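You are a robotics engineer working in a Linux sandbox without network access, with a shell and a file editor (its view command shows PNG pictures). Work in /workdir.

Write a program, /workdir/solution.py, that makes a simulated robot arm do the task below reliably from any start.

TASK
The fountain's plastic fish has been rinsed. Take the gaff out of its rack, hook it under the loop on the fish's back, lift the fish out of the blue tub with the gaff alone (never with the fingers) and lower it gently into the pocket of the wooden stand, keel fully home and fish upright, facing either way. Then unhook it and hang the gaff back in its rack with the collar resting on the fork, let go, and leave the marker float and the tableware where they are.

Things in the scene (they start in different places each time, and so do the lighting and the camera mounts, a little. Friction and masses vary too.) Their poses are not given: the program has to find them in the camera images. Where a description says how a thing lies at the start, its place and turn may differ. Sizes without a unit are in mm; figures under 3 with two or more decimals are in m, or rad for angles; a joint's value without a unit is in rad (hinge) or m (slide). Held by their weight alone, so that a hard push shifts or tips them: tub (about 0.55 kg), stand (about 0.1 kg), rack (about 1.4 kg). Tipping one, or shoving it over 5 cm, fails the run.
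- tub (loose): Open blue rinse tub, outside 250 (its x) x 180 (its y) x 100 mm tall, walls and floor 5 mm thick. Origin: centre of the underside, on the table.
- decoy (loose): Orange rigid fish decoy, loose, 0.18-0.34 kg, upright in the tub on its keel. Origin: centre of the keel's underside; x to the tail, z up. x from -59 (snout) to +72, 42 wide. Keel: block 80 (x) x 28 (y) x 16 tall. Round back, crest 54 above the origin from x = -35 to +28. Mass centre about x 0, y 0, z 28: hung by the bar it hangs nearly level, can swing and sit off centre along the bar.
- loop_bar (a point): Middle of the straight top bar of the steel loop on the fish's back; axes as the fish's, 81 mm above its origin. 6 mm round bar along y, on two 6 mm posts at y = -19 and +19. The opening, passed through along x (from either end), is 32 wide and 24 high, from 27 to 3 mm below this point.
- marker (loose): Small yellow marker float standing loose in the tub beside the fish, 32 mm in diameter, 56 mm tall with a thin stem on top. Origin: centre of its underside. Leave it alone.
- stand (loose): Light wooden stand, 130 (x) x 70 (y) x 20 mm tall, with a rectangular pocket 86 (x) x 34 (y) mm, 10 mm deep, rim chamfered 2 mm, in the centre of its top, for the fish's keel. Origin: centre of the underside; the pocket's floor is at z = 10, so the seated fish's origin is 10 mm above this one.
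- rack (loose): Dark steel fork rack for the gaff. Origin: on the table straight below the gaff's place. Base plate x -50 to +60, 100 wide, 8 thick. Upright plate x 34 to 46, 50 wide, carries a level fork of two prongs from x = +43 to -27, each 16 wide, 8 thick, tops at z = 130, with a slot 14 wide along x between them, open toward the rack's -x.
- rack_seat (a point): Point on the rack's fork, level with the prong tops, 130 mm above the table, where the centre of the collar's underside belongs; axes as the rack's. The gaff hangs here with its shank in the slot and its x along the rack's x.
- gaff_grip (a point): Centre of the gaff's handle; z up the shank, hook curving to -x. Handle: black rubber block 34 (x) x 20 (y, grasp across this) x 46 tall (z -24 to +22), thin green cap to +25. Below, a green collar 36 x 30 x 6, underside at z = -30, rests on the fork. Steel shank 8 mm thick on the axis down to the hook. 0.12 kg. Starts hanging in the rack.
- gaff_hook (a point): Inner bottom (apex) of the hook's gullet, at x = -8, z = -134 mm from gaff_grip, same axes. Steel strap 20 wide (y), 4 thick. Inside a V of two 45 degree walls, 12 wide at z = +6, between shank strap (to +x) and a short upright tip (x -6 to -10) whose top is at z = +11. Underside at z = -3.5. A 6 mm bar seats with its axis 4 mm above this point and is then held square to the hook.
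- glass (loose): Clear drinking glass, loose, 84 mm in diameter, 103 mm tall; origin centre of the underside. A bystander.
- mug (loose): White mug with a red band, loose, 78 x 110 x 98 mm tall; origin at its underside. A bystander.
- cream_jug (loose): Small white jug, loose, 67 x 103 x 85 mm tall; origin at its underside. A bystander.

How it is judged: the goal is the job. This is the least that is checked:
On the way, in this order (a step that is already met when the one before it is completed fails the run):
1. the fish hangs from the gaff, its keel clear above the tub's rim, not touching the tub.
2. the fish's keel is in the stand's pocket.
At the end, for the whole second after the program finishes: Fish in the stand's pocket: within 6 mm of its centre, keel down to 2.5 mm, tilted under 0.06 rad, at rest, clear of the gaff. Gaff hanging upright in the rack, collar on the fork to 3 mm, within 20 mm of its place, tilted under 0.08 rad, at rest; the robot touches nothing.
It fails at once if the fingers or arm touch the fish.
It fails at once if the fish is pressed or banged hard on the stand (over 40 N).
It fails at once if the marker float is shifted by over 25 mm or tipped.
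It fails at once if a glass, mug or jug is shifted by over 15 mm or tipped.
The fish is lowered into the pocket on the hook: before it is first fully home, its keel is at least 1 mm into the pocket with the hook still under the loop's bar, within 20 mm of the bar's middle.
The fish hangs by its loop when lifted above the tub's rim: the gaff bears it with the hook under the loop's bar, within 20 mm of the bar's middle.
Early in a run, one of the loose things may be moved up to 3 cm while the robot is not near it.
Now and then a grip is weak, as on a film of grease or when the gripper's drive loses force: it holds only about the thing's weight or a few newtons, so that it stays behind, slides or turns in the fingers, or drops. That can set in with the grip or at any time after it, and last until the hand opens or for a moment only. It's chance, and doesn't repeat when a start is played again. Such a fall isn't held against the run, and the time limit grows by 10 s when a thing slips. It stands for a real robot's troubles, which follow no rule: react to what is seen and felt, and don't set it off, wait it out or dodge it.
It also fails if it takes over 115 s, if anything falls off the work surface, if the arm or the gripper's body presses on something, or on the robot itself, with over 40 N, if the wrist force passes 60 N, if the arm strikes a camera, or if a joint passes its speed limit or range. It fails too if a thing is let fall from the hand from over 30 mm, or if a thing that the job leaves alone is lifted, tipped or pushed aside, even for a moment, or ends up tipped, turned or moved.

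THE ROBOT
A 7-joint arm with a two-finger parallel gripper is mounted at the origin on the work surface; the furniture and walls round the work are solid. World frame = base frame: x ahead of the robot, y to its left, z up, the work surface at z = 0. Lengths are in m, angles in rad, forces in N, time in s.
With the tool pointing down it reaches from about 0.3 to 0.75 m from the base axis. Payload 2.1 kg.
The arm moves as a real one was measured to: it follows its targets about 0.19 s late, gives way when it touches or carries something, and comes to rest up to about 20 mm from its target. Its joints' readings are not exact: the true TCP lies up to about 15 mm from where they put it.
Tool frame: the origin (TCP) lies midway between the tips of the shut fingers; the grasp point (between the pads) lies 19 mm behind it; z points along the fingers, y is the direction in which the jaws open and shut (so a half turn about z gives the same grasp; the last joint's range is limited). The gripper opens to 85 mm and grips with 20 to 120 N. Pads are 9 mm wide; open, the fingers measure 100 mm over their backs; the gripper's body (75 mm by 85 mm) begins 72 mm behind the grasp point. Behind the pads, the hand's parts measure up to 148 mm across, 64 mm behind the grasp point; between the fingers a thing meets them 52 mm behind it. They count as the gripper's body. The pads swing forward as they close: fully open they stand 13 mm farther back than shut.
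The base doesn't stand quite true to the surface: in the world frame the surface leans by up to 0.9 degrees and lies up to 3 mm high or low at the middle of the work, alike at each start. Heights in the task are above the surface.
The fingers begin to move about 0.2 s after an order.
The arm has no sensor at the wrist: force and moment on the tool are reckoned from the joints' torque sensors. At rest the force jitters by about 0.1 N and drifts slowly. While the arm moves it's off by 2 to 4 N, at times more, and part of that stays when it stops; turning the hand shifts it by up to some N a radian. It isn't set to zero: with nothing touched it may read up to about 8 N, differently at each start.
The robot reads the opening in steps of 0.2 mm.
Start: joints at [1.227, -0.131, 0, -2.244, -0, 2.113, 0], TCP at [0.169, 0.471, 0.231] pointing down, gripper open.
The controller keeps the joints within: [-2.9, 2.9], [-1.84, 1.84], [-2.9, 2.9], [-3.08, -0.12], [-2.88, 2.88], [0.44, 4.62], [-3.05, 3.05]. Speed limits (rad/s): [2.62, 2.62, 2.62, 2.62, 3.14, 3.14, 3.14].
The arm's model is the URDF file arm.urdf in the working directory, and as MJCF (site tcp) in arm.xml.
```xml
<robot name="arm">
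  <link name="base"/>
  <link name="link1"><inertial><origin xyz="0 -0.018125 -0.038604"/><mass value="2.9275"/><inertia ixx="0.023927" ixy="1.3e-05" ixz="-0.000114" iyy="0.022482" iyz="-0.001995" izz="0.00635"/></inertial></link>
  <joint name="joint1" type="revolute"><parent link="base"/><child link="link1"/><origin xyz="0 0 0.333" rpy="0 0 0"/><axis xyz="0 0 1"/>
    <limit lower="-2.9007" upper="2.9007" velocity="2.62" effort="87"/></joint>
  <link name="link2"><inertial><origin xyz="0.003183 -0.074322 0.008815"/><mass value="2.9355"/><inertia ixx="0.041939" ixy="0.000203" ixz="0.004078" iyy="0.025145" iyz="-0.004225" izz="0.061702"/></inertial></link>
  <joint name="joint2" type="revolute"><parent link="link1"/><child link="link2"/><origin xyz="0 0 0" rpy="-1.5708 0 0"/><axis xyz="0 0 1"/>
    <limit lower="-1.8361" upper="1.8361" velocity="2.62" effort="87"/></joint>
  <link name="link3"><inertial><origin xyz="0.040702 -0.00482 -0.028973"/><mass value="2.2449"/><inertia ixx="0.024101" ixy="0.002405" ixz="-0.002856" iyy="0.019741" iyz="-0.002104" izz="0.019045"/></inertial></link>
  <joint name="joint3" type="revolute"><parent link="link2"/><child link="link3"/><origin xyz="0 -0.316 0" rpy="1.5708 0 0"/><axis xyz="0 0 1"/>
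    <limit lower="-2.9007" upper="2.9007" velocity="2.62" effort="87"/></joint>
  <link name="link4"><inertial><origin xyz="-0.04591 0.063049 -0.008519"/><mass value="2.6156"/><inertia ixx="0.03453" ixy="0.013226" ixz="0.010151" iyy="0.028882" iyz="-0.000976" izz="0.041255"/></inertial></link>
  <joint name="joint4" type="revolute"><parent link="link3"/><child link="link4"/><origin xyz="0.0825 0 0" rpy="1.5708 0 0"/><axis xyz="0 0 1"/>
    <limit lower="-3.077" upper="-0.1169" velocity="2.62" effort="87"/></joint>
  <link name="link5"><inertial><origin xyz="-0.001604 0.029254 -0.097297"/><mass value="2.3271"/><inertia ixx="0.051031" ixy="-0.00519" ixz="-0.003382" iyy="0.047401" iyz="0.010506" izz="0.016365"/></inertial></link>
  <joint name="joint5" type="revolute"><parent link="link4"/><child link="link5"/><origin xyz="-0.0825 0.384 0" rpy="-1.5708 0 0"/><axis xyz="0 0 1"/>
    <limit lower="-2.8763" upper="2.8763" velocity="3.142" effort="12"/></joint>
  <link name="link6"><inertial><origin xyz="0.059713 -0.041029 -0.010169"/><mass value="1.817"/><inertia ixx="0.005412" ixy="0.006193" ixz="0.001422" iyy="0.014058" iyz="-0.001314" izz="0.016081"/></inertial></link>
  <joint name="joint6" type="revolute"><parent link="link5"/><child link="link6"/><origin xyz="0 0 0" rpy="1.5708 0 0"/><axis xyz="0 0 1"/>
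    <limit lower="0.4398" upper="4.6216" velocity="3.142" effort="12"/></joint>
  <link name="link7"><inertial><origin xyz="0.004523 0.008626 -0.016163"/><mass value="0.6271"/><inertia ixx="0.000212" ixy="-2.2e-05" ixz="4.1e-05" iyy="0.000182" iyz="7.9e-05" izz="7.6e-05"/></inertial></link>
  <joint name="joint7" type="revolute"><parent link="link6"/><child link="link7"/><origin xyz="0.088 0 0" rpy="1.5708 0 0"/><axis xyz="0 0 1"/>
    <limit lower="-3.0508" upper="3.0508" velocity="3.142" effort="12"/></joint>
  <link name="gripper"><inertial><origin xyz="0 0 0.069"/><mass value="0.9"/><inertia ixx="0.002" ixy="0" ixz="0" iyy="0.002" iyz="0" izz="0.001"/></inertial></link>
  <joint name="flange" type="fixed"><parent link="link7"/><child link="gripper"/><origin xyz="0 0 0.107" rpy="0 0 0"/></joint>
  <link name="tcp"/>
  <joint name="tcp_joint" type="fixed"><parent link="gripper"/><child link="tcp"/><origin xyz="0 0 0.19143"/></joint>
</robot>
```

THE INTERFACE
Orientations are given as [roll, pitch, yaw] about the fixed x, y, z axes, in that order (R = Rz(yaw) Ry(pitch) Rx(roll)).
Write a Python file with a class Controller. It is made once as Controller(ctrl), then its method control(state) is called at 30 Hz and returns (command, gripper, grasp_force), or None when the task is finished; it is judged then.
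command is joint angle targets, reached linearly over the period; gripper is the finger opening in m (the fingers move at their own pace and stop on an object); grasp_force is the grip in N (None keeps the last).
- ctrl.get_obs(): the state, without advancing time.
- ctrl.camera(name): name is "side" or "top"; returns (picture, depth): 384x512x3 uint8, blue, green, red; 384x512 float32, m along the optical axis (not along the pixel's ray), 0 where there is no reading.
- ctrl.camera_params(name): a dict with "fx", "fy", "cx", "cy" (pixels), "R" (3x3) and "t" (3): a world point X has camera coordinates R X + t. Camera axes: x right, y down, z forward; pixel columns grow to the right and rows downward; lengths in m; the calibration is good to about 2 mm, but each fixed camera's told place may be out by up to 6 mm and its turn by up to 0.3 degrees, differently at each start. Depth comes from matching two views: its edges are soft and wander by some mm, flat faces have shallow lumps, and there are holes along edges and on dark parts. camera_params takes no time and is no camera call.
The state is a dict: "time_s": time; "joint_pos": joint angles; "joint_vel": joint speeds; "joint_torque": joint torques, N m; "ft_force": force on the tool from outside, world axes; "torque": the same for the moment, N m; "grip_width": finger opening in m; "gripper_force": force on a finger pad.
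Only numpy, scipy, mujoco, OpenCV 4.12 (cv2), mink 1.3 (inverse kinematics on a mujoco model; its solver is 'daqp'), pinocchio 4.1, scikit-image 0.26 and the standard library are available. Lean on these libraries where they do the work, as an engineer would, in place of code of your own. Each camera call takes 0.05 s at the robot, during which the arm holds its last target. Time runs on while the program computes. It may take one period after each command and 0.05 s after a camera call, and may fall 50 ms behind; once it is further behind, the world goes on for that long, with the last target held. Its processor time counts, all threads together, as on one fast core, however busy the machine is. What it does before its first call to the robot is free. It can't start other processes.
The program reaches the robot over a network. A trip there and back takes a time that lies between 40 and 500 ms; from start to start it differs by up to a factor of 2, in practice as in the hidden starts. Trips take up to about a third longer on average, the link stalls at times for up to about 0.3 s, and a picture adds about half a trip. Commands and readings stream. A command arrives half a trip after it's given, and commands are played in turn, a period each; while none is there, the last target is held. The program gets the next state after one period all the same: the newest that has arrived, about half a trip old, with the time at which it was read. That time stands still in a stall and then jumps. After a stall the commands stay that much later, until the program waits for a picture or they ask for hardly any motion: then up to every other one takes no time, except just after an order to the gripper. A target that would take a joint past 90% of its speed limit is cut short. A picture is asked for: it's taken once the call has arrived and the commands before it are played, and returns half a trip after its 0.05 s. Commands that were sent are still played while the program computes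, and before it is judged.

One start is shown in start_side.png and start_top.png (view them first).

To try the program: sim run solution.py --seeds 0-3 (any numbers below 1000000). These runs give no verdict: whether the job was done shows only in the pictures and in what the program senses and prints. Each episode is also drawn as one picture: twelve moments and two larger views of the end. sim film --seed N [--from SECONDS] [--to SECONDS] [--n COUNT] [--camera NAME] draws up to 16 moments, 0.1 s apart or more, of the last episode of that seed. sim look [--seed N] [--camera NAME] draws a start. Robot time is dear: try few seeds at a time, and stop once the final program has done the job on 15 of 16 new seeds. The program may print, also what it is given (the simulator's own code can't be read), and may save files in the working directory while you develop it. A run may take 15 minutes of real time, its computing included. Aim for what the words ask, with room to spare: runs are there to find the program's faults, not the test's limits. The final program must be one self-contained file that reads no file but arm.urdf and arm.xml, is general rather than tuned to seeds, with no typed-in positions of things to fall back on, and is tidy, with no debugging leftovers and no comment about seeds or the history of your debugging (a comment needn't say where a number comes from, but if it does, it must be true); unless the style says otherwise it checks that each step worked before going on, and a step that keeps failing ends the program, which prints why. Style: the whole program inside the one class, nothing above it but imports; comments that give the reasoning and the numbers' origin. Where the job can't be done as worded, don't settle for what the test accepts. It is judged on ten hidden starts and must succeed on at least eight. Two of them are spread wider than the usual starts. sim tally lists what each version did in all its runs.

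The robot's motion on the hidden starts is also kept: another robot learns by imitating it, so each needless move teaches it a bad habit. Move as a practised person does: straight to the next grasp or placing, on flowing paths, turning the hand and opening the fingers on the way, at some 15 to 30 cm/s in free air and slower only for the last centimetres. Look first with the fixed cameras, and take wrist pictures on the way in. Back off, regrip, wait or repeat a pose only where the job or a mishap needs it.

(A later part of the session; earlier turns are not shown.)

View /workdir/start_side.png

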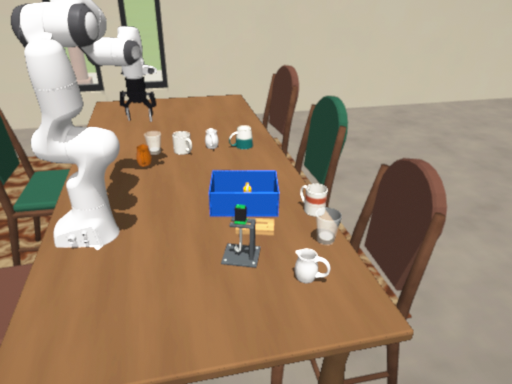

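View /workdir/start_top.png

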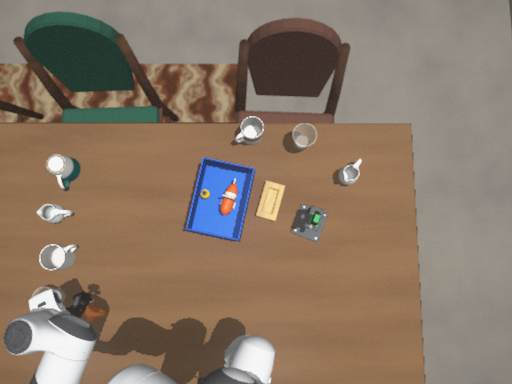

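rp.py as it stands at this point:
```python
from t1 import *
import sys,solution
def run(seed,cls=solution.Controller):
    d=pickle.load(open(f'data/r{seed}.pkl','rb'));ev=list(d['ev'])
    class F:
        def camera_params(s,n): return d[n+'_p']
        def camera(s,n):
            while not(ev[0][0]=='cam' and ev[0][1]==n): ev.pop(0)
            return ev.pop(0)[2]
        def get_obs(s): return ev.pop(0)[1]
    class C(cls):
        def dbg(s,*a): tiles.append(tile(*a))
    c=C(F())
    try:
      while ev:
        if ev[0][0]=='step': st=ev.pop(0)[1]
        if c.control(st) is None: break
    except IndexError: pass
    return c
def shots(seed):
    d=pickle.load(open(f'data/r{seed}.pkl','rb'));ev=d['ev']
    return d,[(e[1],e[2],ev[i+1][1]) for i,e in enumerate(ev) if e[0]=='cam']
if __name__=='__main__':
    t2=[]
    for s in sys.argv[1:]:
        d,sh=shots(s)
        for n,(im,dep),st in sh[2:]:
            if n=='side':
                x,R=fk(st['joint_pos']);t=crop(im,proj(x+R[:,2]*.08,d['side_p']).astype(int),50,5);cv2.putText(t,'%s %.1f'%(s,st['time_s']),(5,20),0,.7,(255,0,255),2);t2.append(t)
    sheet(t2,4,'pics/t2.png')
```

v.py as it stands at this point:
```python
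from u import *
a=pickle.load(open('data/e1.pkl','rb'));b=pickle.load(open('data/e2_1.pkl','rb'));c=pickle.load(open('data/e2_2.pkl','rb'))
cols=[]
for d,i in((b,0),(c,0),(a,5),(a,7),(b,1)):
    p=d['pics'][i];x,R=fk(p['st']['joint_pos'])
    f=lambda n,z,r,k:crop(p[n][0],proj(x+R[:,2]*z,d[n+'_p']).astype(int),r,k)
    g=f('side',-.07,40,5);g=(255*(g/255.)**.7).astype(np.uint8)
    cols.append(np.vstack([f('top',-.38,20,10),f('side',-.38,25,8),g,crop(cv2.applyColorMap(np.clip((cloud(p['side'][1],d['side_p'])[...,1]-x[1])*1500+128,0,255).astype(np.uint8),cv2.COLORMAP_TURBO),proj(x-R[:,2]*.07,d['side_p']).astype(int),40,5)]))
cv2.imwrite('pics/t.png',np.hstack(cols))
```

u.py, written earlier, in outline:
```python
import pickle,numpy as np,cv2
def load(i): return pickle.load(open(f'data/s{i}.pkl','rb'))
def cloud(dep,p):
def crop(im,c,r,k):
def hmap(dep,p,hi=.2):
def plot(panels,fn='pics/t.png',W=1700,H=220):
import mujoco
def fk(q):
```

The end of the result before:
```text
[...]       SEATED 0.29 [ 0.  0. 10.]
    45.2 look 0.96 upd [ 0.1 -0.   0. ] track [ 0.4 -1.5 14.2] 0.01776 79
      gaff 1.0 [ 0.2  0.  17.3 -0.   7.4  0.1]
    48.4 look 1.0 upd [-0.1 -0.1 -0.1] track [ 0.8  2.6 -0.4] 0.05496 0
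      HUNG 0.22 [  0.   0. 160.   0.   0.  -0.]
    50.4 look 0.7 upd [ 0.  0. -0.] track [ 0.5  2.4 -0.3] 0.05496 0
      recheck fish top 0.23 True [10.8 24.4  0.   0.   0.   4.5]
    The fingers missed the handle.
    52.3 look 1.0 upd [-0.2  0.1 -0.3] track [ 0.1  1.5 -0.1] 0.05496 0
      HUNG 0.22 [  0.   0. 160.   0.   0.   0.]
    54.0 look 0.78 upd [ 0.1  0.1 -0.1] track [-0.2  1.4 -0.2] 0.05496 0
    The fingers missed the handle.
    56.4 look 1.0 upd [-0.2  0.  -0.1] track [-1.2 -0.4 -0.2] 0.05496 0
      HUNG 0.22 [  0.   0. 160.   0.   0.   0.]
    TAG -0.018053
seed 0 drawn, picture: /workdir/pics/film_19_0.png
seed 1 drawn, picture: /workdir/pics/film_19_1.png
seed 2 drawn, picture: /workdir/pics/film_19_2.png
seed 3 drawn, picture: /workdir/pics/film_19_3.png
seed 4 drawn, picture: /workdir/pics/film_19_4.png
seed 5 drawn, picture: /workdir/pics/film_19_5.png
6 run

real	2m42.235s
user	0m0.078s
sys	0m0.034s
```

```bash
cd /workdir; cat > v.py <<'E'
from rp import *
import io,contextlib
class K(solution.Controller):
    def parts(s,n,shot): s.cur=(n,shot['cam']);return super().parts(n,shot)
    def see_hand(s,*a): s.cur=0;return super().see_hand(*a)
    def align(s,*a,**k):
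        n=len(tiles);r=super().align(*a,**k)
        if s.cur!=(sys.argv[1],sys.argv[2]): del tiles[n:]
        return r
for s in sys.argv[3:]:
    with contextlib.redirect_stdout(io.StringIO()): run(s,K)
sheet(tiles,6)
E
python v.py fish side 0 1 2 3 4 5
```

View /workdir/pics/t.png

View /workdir/pics/film_19_5.png

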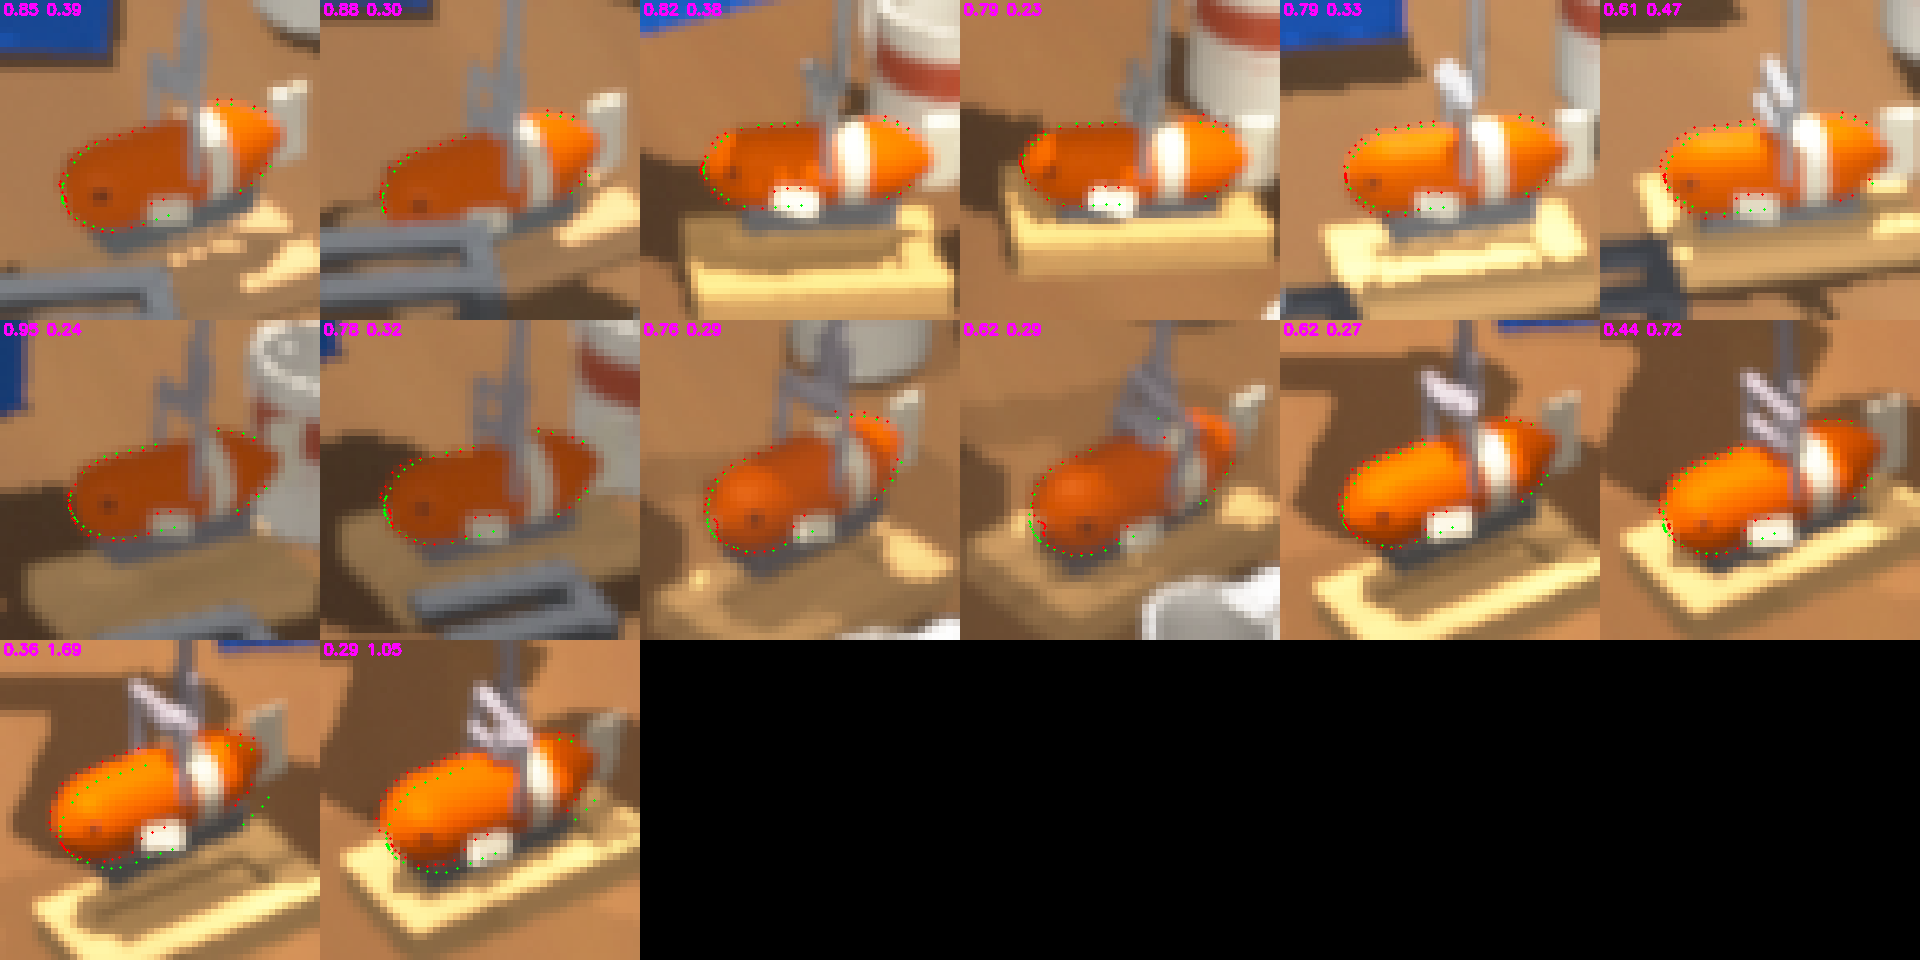

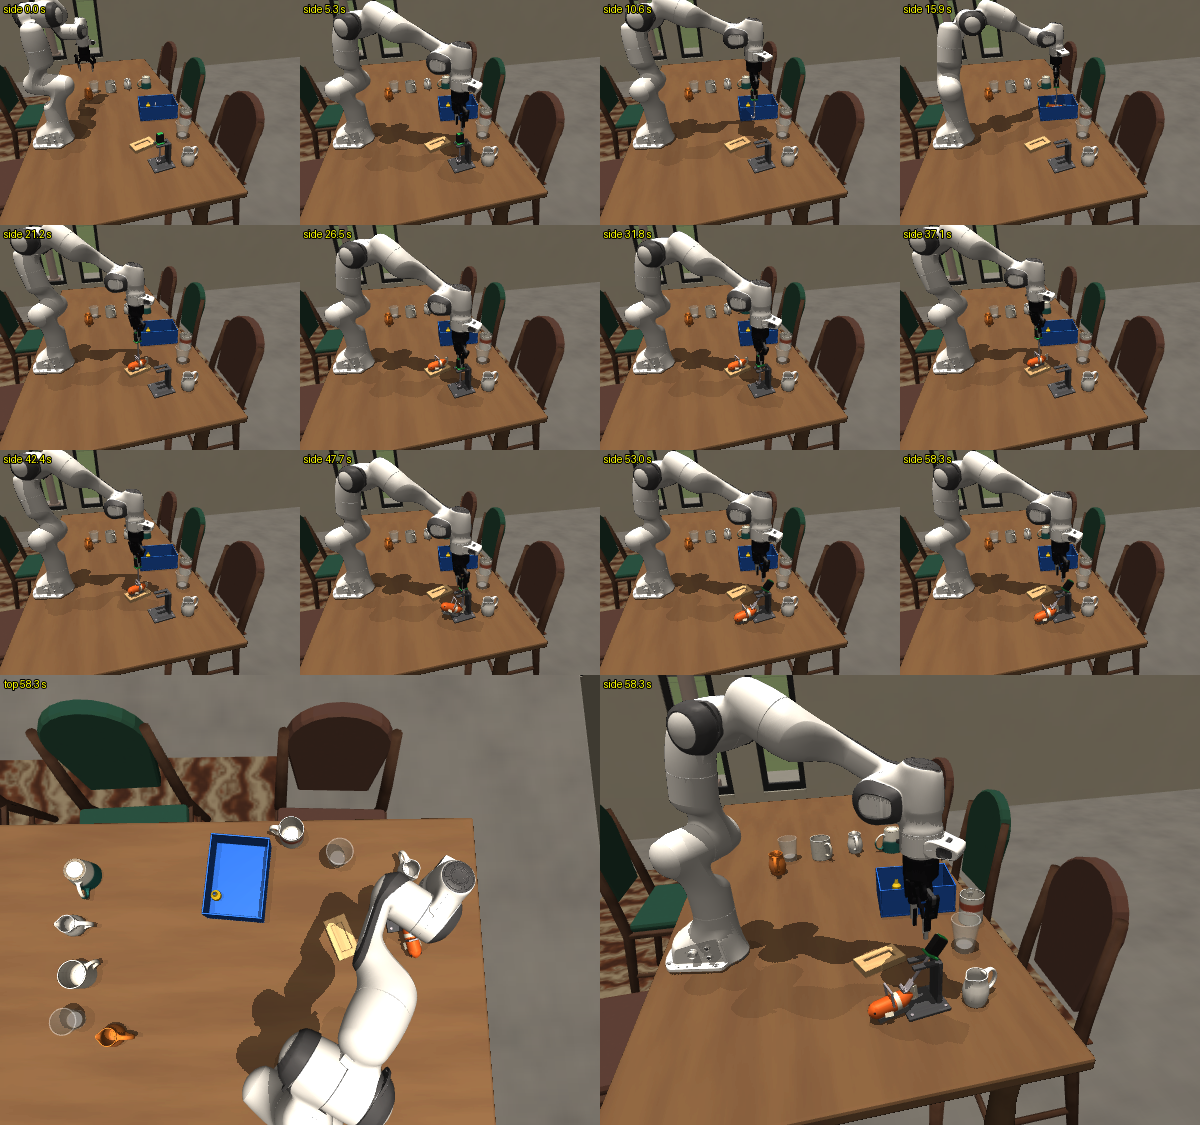

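```bash
cd /workdir; python v.py gaff side 2 4 3 ; cat > tr.py <<'E'
from u import *
import sys
P=[]
for s in sys.argv[1:]:
    ev=[e for e in pickle.load(open(f'data/r{s}.pkl','rb'))['ev'] if e[0]=='step']
    t=np.array([e[1]['time_s'] for e in ev]);h=lambda q:(lambda x,R:x+R[:,2]*.117)(*fk(q))
    X=np.array([h(e[1]['joint_pos']) for e in ev]);Rf=np.array([h(e[3]) for e in ev]);k=np.arange(len(t));Rf=np.stack([np.interp(np.arange(0,len(t),.05),k,r) for r in Rf.T],1)
    E=[]
    for i in k:
        d=X[i]-Rf[max(0,(i-22)*20):i*20+1];E.append(d[np.linalg.norm(d,axis=1).argmin()])
    E=np.array(E)*1e3
    P+=[(s+' err',[(t,E[:,j].clip(-8,8)) for j in range(3)]),('z,w,f',[(t,X[:,2]*300),(t,np.array([e[1]['grip_width']*1e3 for e in ev])),(t,np.array([e[1]['gripper_force'] for e in ev]))])]
plot(P,'pics/t2.png',H=180)
E
python tr.py 3 4 5
```

View /workdir/pics/t.png

View /workdir/pics/t2.png

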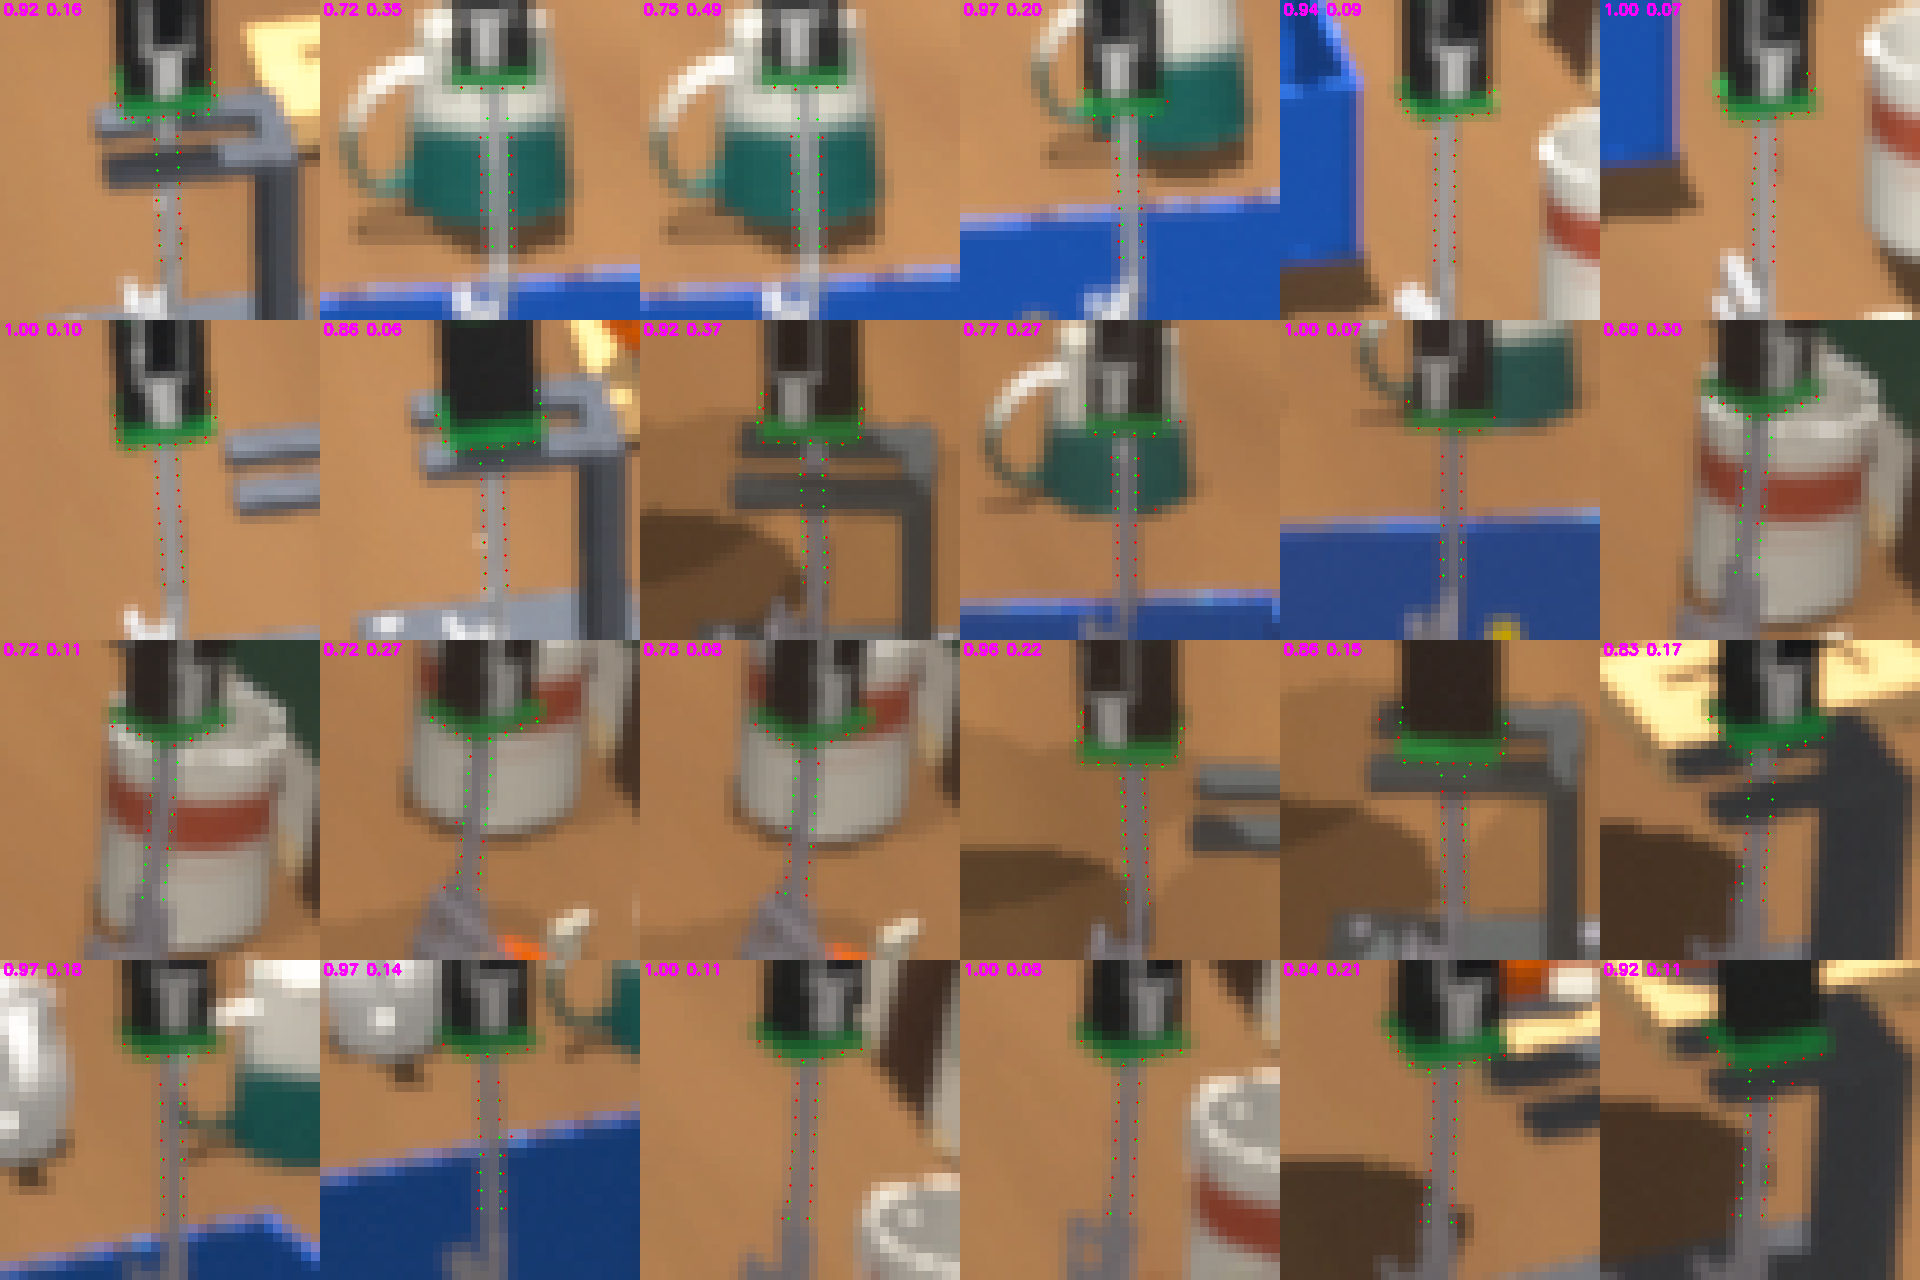

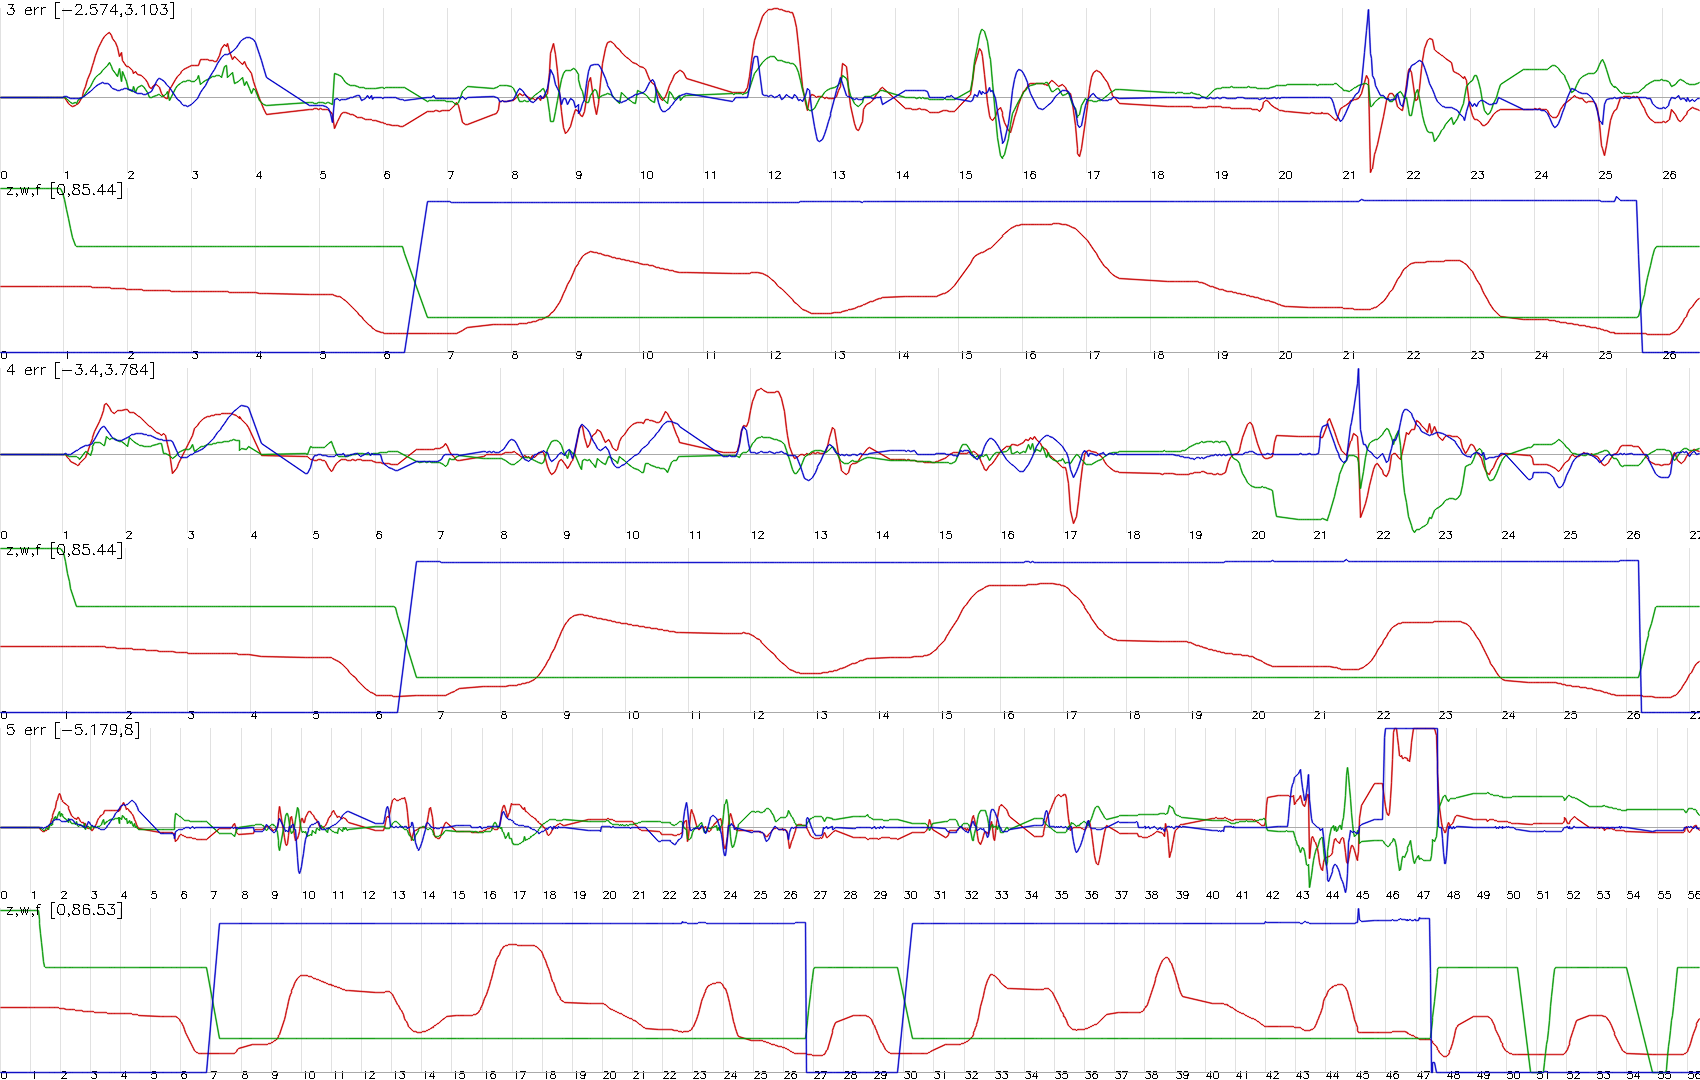

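```bash
cd /workdir; cat > v3.py <<'E'
from rp import *
c=run(4);sheet(tiles[:35],7)
d,sh=shots(4);t=[]
for n,(im,dep),st in sh:
    if n=='side': t.append(crop(im,proj(c.where('rack')[:3,3]+[0,0,.12],d['side_p']).astype(int),40,6))
sheet(t,4,'pics/t2.png')
for e in d['ev']:
    if e[0]=='step' and 19.2<e[1]['time_s']<21.1: print('%.2f'%e[1]['time_s'],((e[1]['joint_pos']-e[3])*1e3).round(1),e[1]['ft_force'].round(1),round(e[1]['gripper_force'],2))
E
python v3.py | tail -45
```

View /workdir/pics/t2.png

View /workdir/pics/t.png

```text
19.31 [ -1.   -7.    0.7   9.    1.9 -17.3  -0.7] [-3.1  3.  -3.7] 78.09
19.32 [ -1.   -7.3   0.7   9.6   1.9 -18.1  -0.8] [-3.1  2.9 -3.7] 78.09
19.36 [ -1.   -7.2   0.7   9.5   1.9 -18.   -0.8] [-3.5  3.  -2.9] 78.09
19.40 [ -1.1  -7.1   0.7   9.1   1.9 -17.5  -0.9] [-3.4  2.9 -2.6] 78.09
19.43 [ -1.1  -7.2   0.7   8.9   1.9 -17.5  -0.9] [-3.1  2.9 -2.7] 78.09
19.47 [ -1.2  -7.5   0.7   8.7   1.9 -17.5  -1. ] [-3.1  3.  -2.4] 78.09
19.50 [ -1.3  -7.7   0.7   8.3   1.9 -17.4  -1.1] [-3.2  3.3 -2.5] 78.09
19.53 [ -1.4  -8.    0.7   7.9   1.9 -17.2  -1.2] [-3.1  3.5 -2.6] 78.09
19.56 [ -1.5  -8.5   0.7   7.7   1.9 -17.5  -1.3] [-3.   4.  -2.6] 78.09
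19.59 [ -1.6  -8.9   0.7   7.2   2.  -17.2  -1.4] [-2.9  4.2 -2. ] 78.19
19.63 [ -1.7  -9.3   0.7   7.    1.7 -16.2  -1.6] [-3.5  3.8 -1.6] 78.19
19.67 [ -1.9  -9.9   0.7   7.3   1.4 -16.6  -1.7] [-3.4  3.7 -1.6] 78.19
19.69 [ -2.  -10.8   0.7   7.9   1.1 -17.9  -1.7] [-3.4  3.5 -1.5] 78.19
19.73 [ -2.1 -11.6   0.7   8.5   0.9 -19.   -1.8] [-3.7  3.4 -1.5] 78.19
19.77 [ -2.2 -12.4   0.7   8.9   0.8 -19.8  -1.9] [-4.   3.6 -1.4] 78.19
19.81 [ -2.1 -13.1   0.7   9.7   0.5 -21.   -1.8] [-4.1  3.5 -1.1] 78.29
19.83 [ -2.1 -14.    0.7  11.    0.2 -22.4  -1.5] [-4.   3.  -0.4] 78.33
19.87 [ -2.1 -14.7   0.7  12.2  -0.3 -23.5  -1.1] [-4.1  3.1 -0.4] 78.35
19.91 [ -2.1 -15.2   0.7  13.2  -0.7 -24.2  -0.7] [-4.3  3.6 -0.4] 78.35
19.94 [ -2.1 -15.8   0.7  14.2  -0.8 -25.2  -0.5] [-4.2  4.2 -0.2] 78.36
19.98 [ -2.1 -16.1   0.7  14.9  -0.9 -25.9  -0.4] [-3.6  3.6 -0.5] 78.36
19.99 [ -2.1 -16.7   0.7  15.8  -0.9 -27.3  -0.4] [-3.5  3.4 -0.8] 78.36
20.02 [ -2.1 -16.8   0.7  16.   -0.9 -27.7  -0.3] [-3.   2.6 -1.4] 78.35
20.07 [ -2.1 -15.6   0.7  14.3  -1.  -25.4  -0.2] [-3.4  2.2 -0.7] 78.34
20.10 [ -2.  -14.6   0.7  12.9  -1.  -23.5  -0.1] [-3.4  2.6 -1. ] 78.34
20.14 [ -2.  -12.7   0.7  10.5  -1.1 -20.1  -0. ] [-3.5  3.2 -1.2] 78.34
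20.18 [ -2.  -11.    0.7   8.6  -1.2 -17.    0.1] [-3.2  3.  -0.9] 78.34
20.20 [ -2.   -9.6   0.7   7.2  -1.4 -14.5   0.1] [-3.5  1.8 -0.7] 78.34
20.23 [ -2.   -7.7   0.7   5.4  -1.5 -11.2   0.2] [-3.2  2.6 -0.7] 78.34
20.27 [-2.  -6.   0.7  3.7 -1.7 -8.   0.3] [-3.   2.1 -1.1] 78.34
20.31 [-2.  -4.   0.7  2.  -1.9 -4.4  0.4] [-2.3  1.6 -1.3] 78.33
20.34 [-2.  -2.8  0.7  1.  -2.  -2.2  0.5] [-3.2  2.   1.5] 78.81
20.38 [-2.  -1.9  0.6  0.7 -3.4  0.6  0.7] [-2.8  1.3 -0.3] 78.51
20.41 [-2.  -1.6  0.6  0.7 -4.5  1.8  1.1] [-2.7  2.3 -0.7] 78.43
20.76 [-2.  -1.6  0.5  0.6 -4.8  1.8  1.2] [-2.9  2.7 -0.6] 78.41
20.79 [-2.1 -1.7  0.6  0.5 -4.8  1.8  1.2] [-3.   2.6 -0.6] 78.42
20.82 [-2.1 -1.9  0.6  0.3 -4.8  1.8  1.1] [-2.8  2.6 -0.5] 78.42
20.86 [-2.2 -2.3  0.6 -0.2 -4.8  1.9  1. ] [-2.8  2.6 -0.4] 78.42
20.89 [-2.5 -3.   0.6 -1.1 -4.8  2.1  0.8] [-2.9  2.5 -0.5] 78.41
20.93 [-2.9 -4.2  0.6 -2.5 -4.8  2.3  0.4] [-3.   2.6 -0.5] 78.42
20.96 [-3.4 -5.9  0.6 -4.5 -4.8  2.7 -0.1] [-3.1  2.6 -0.4] 78.42
20.98 [-4.1 -8.2  0.6 -7.2 -4.8  3.1 -0.8] [-3.2  2.5 -0.5] 78.42
21.00 [ -5.  -11.    0.6 -10.6  -4.9   3.7  -1.7] [-3.1  2.6 -0.5] 78.42
21.03 [ -6.  -14.3   0.6 -14.5  -4.9   4.3  -2.7] [-3.2  2.7 -0.4] 78.42
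21.08 [ -7.2 -18.    0.6 -19.   -4.9   5.   -3.9] [-3.3  2.6 -0.3] 78.42
```

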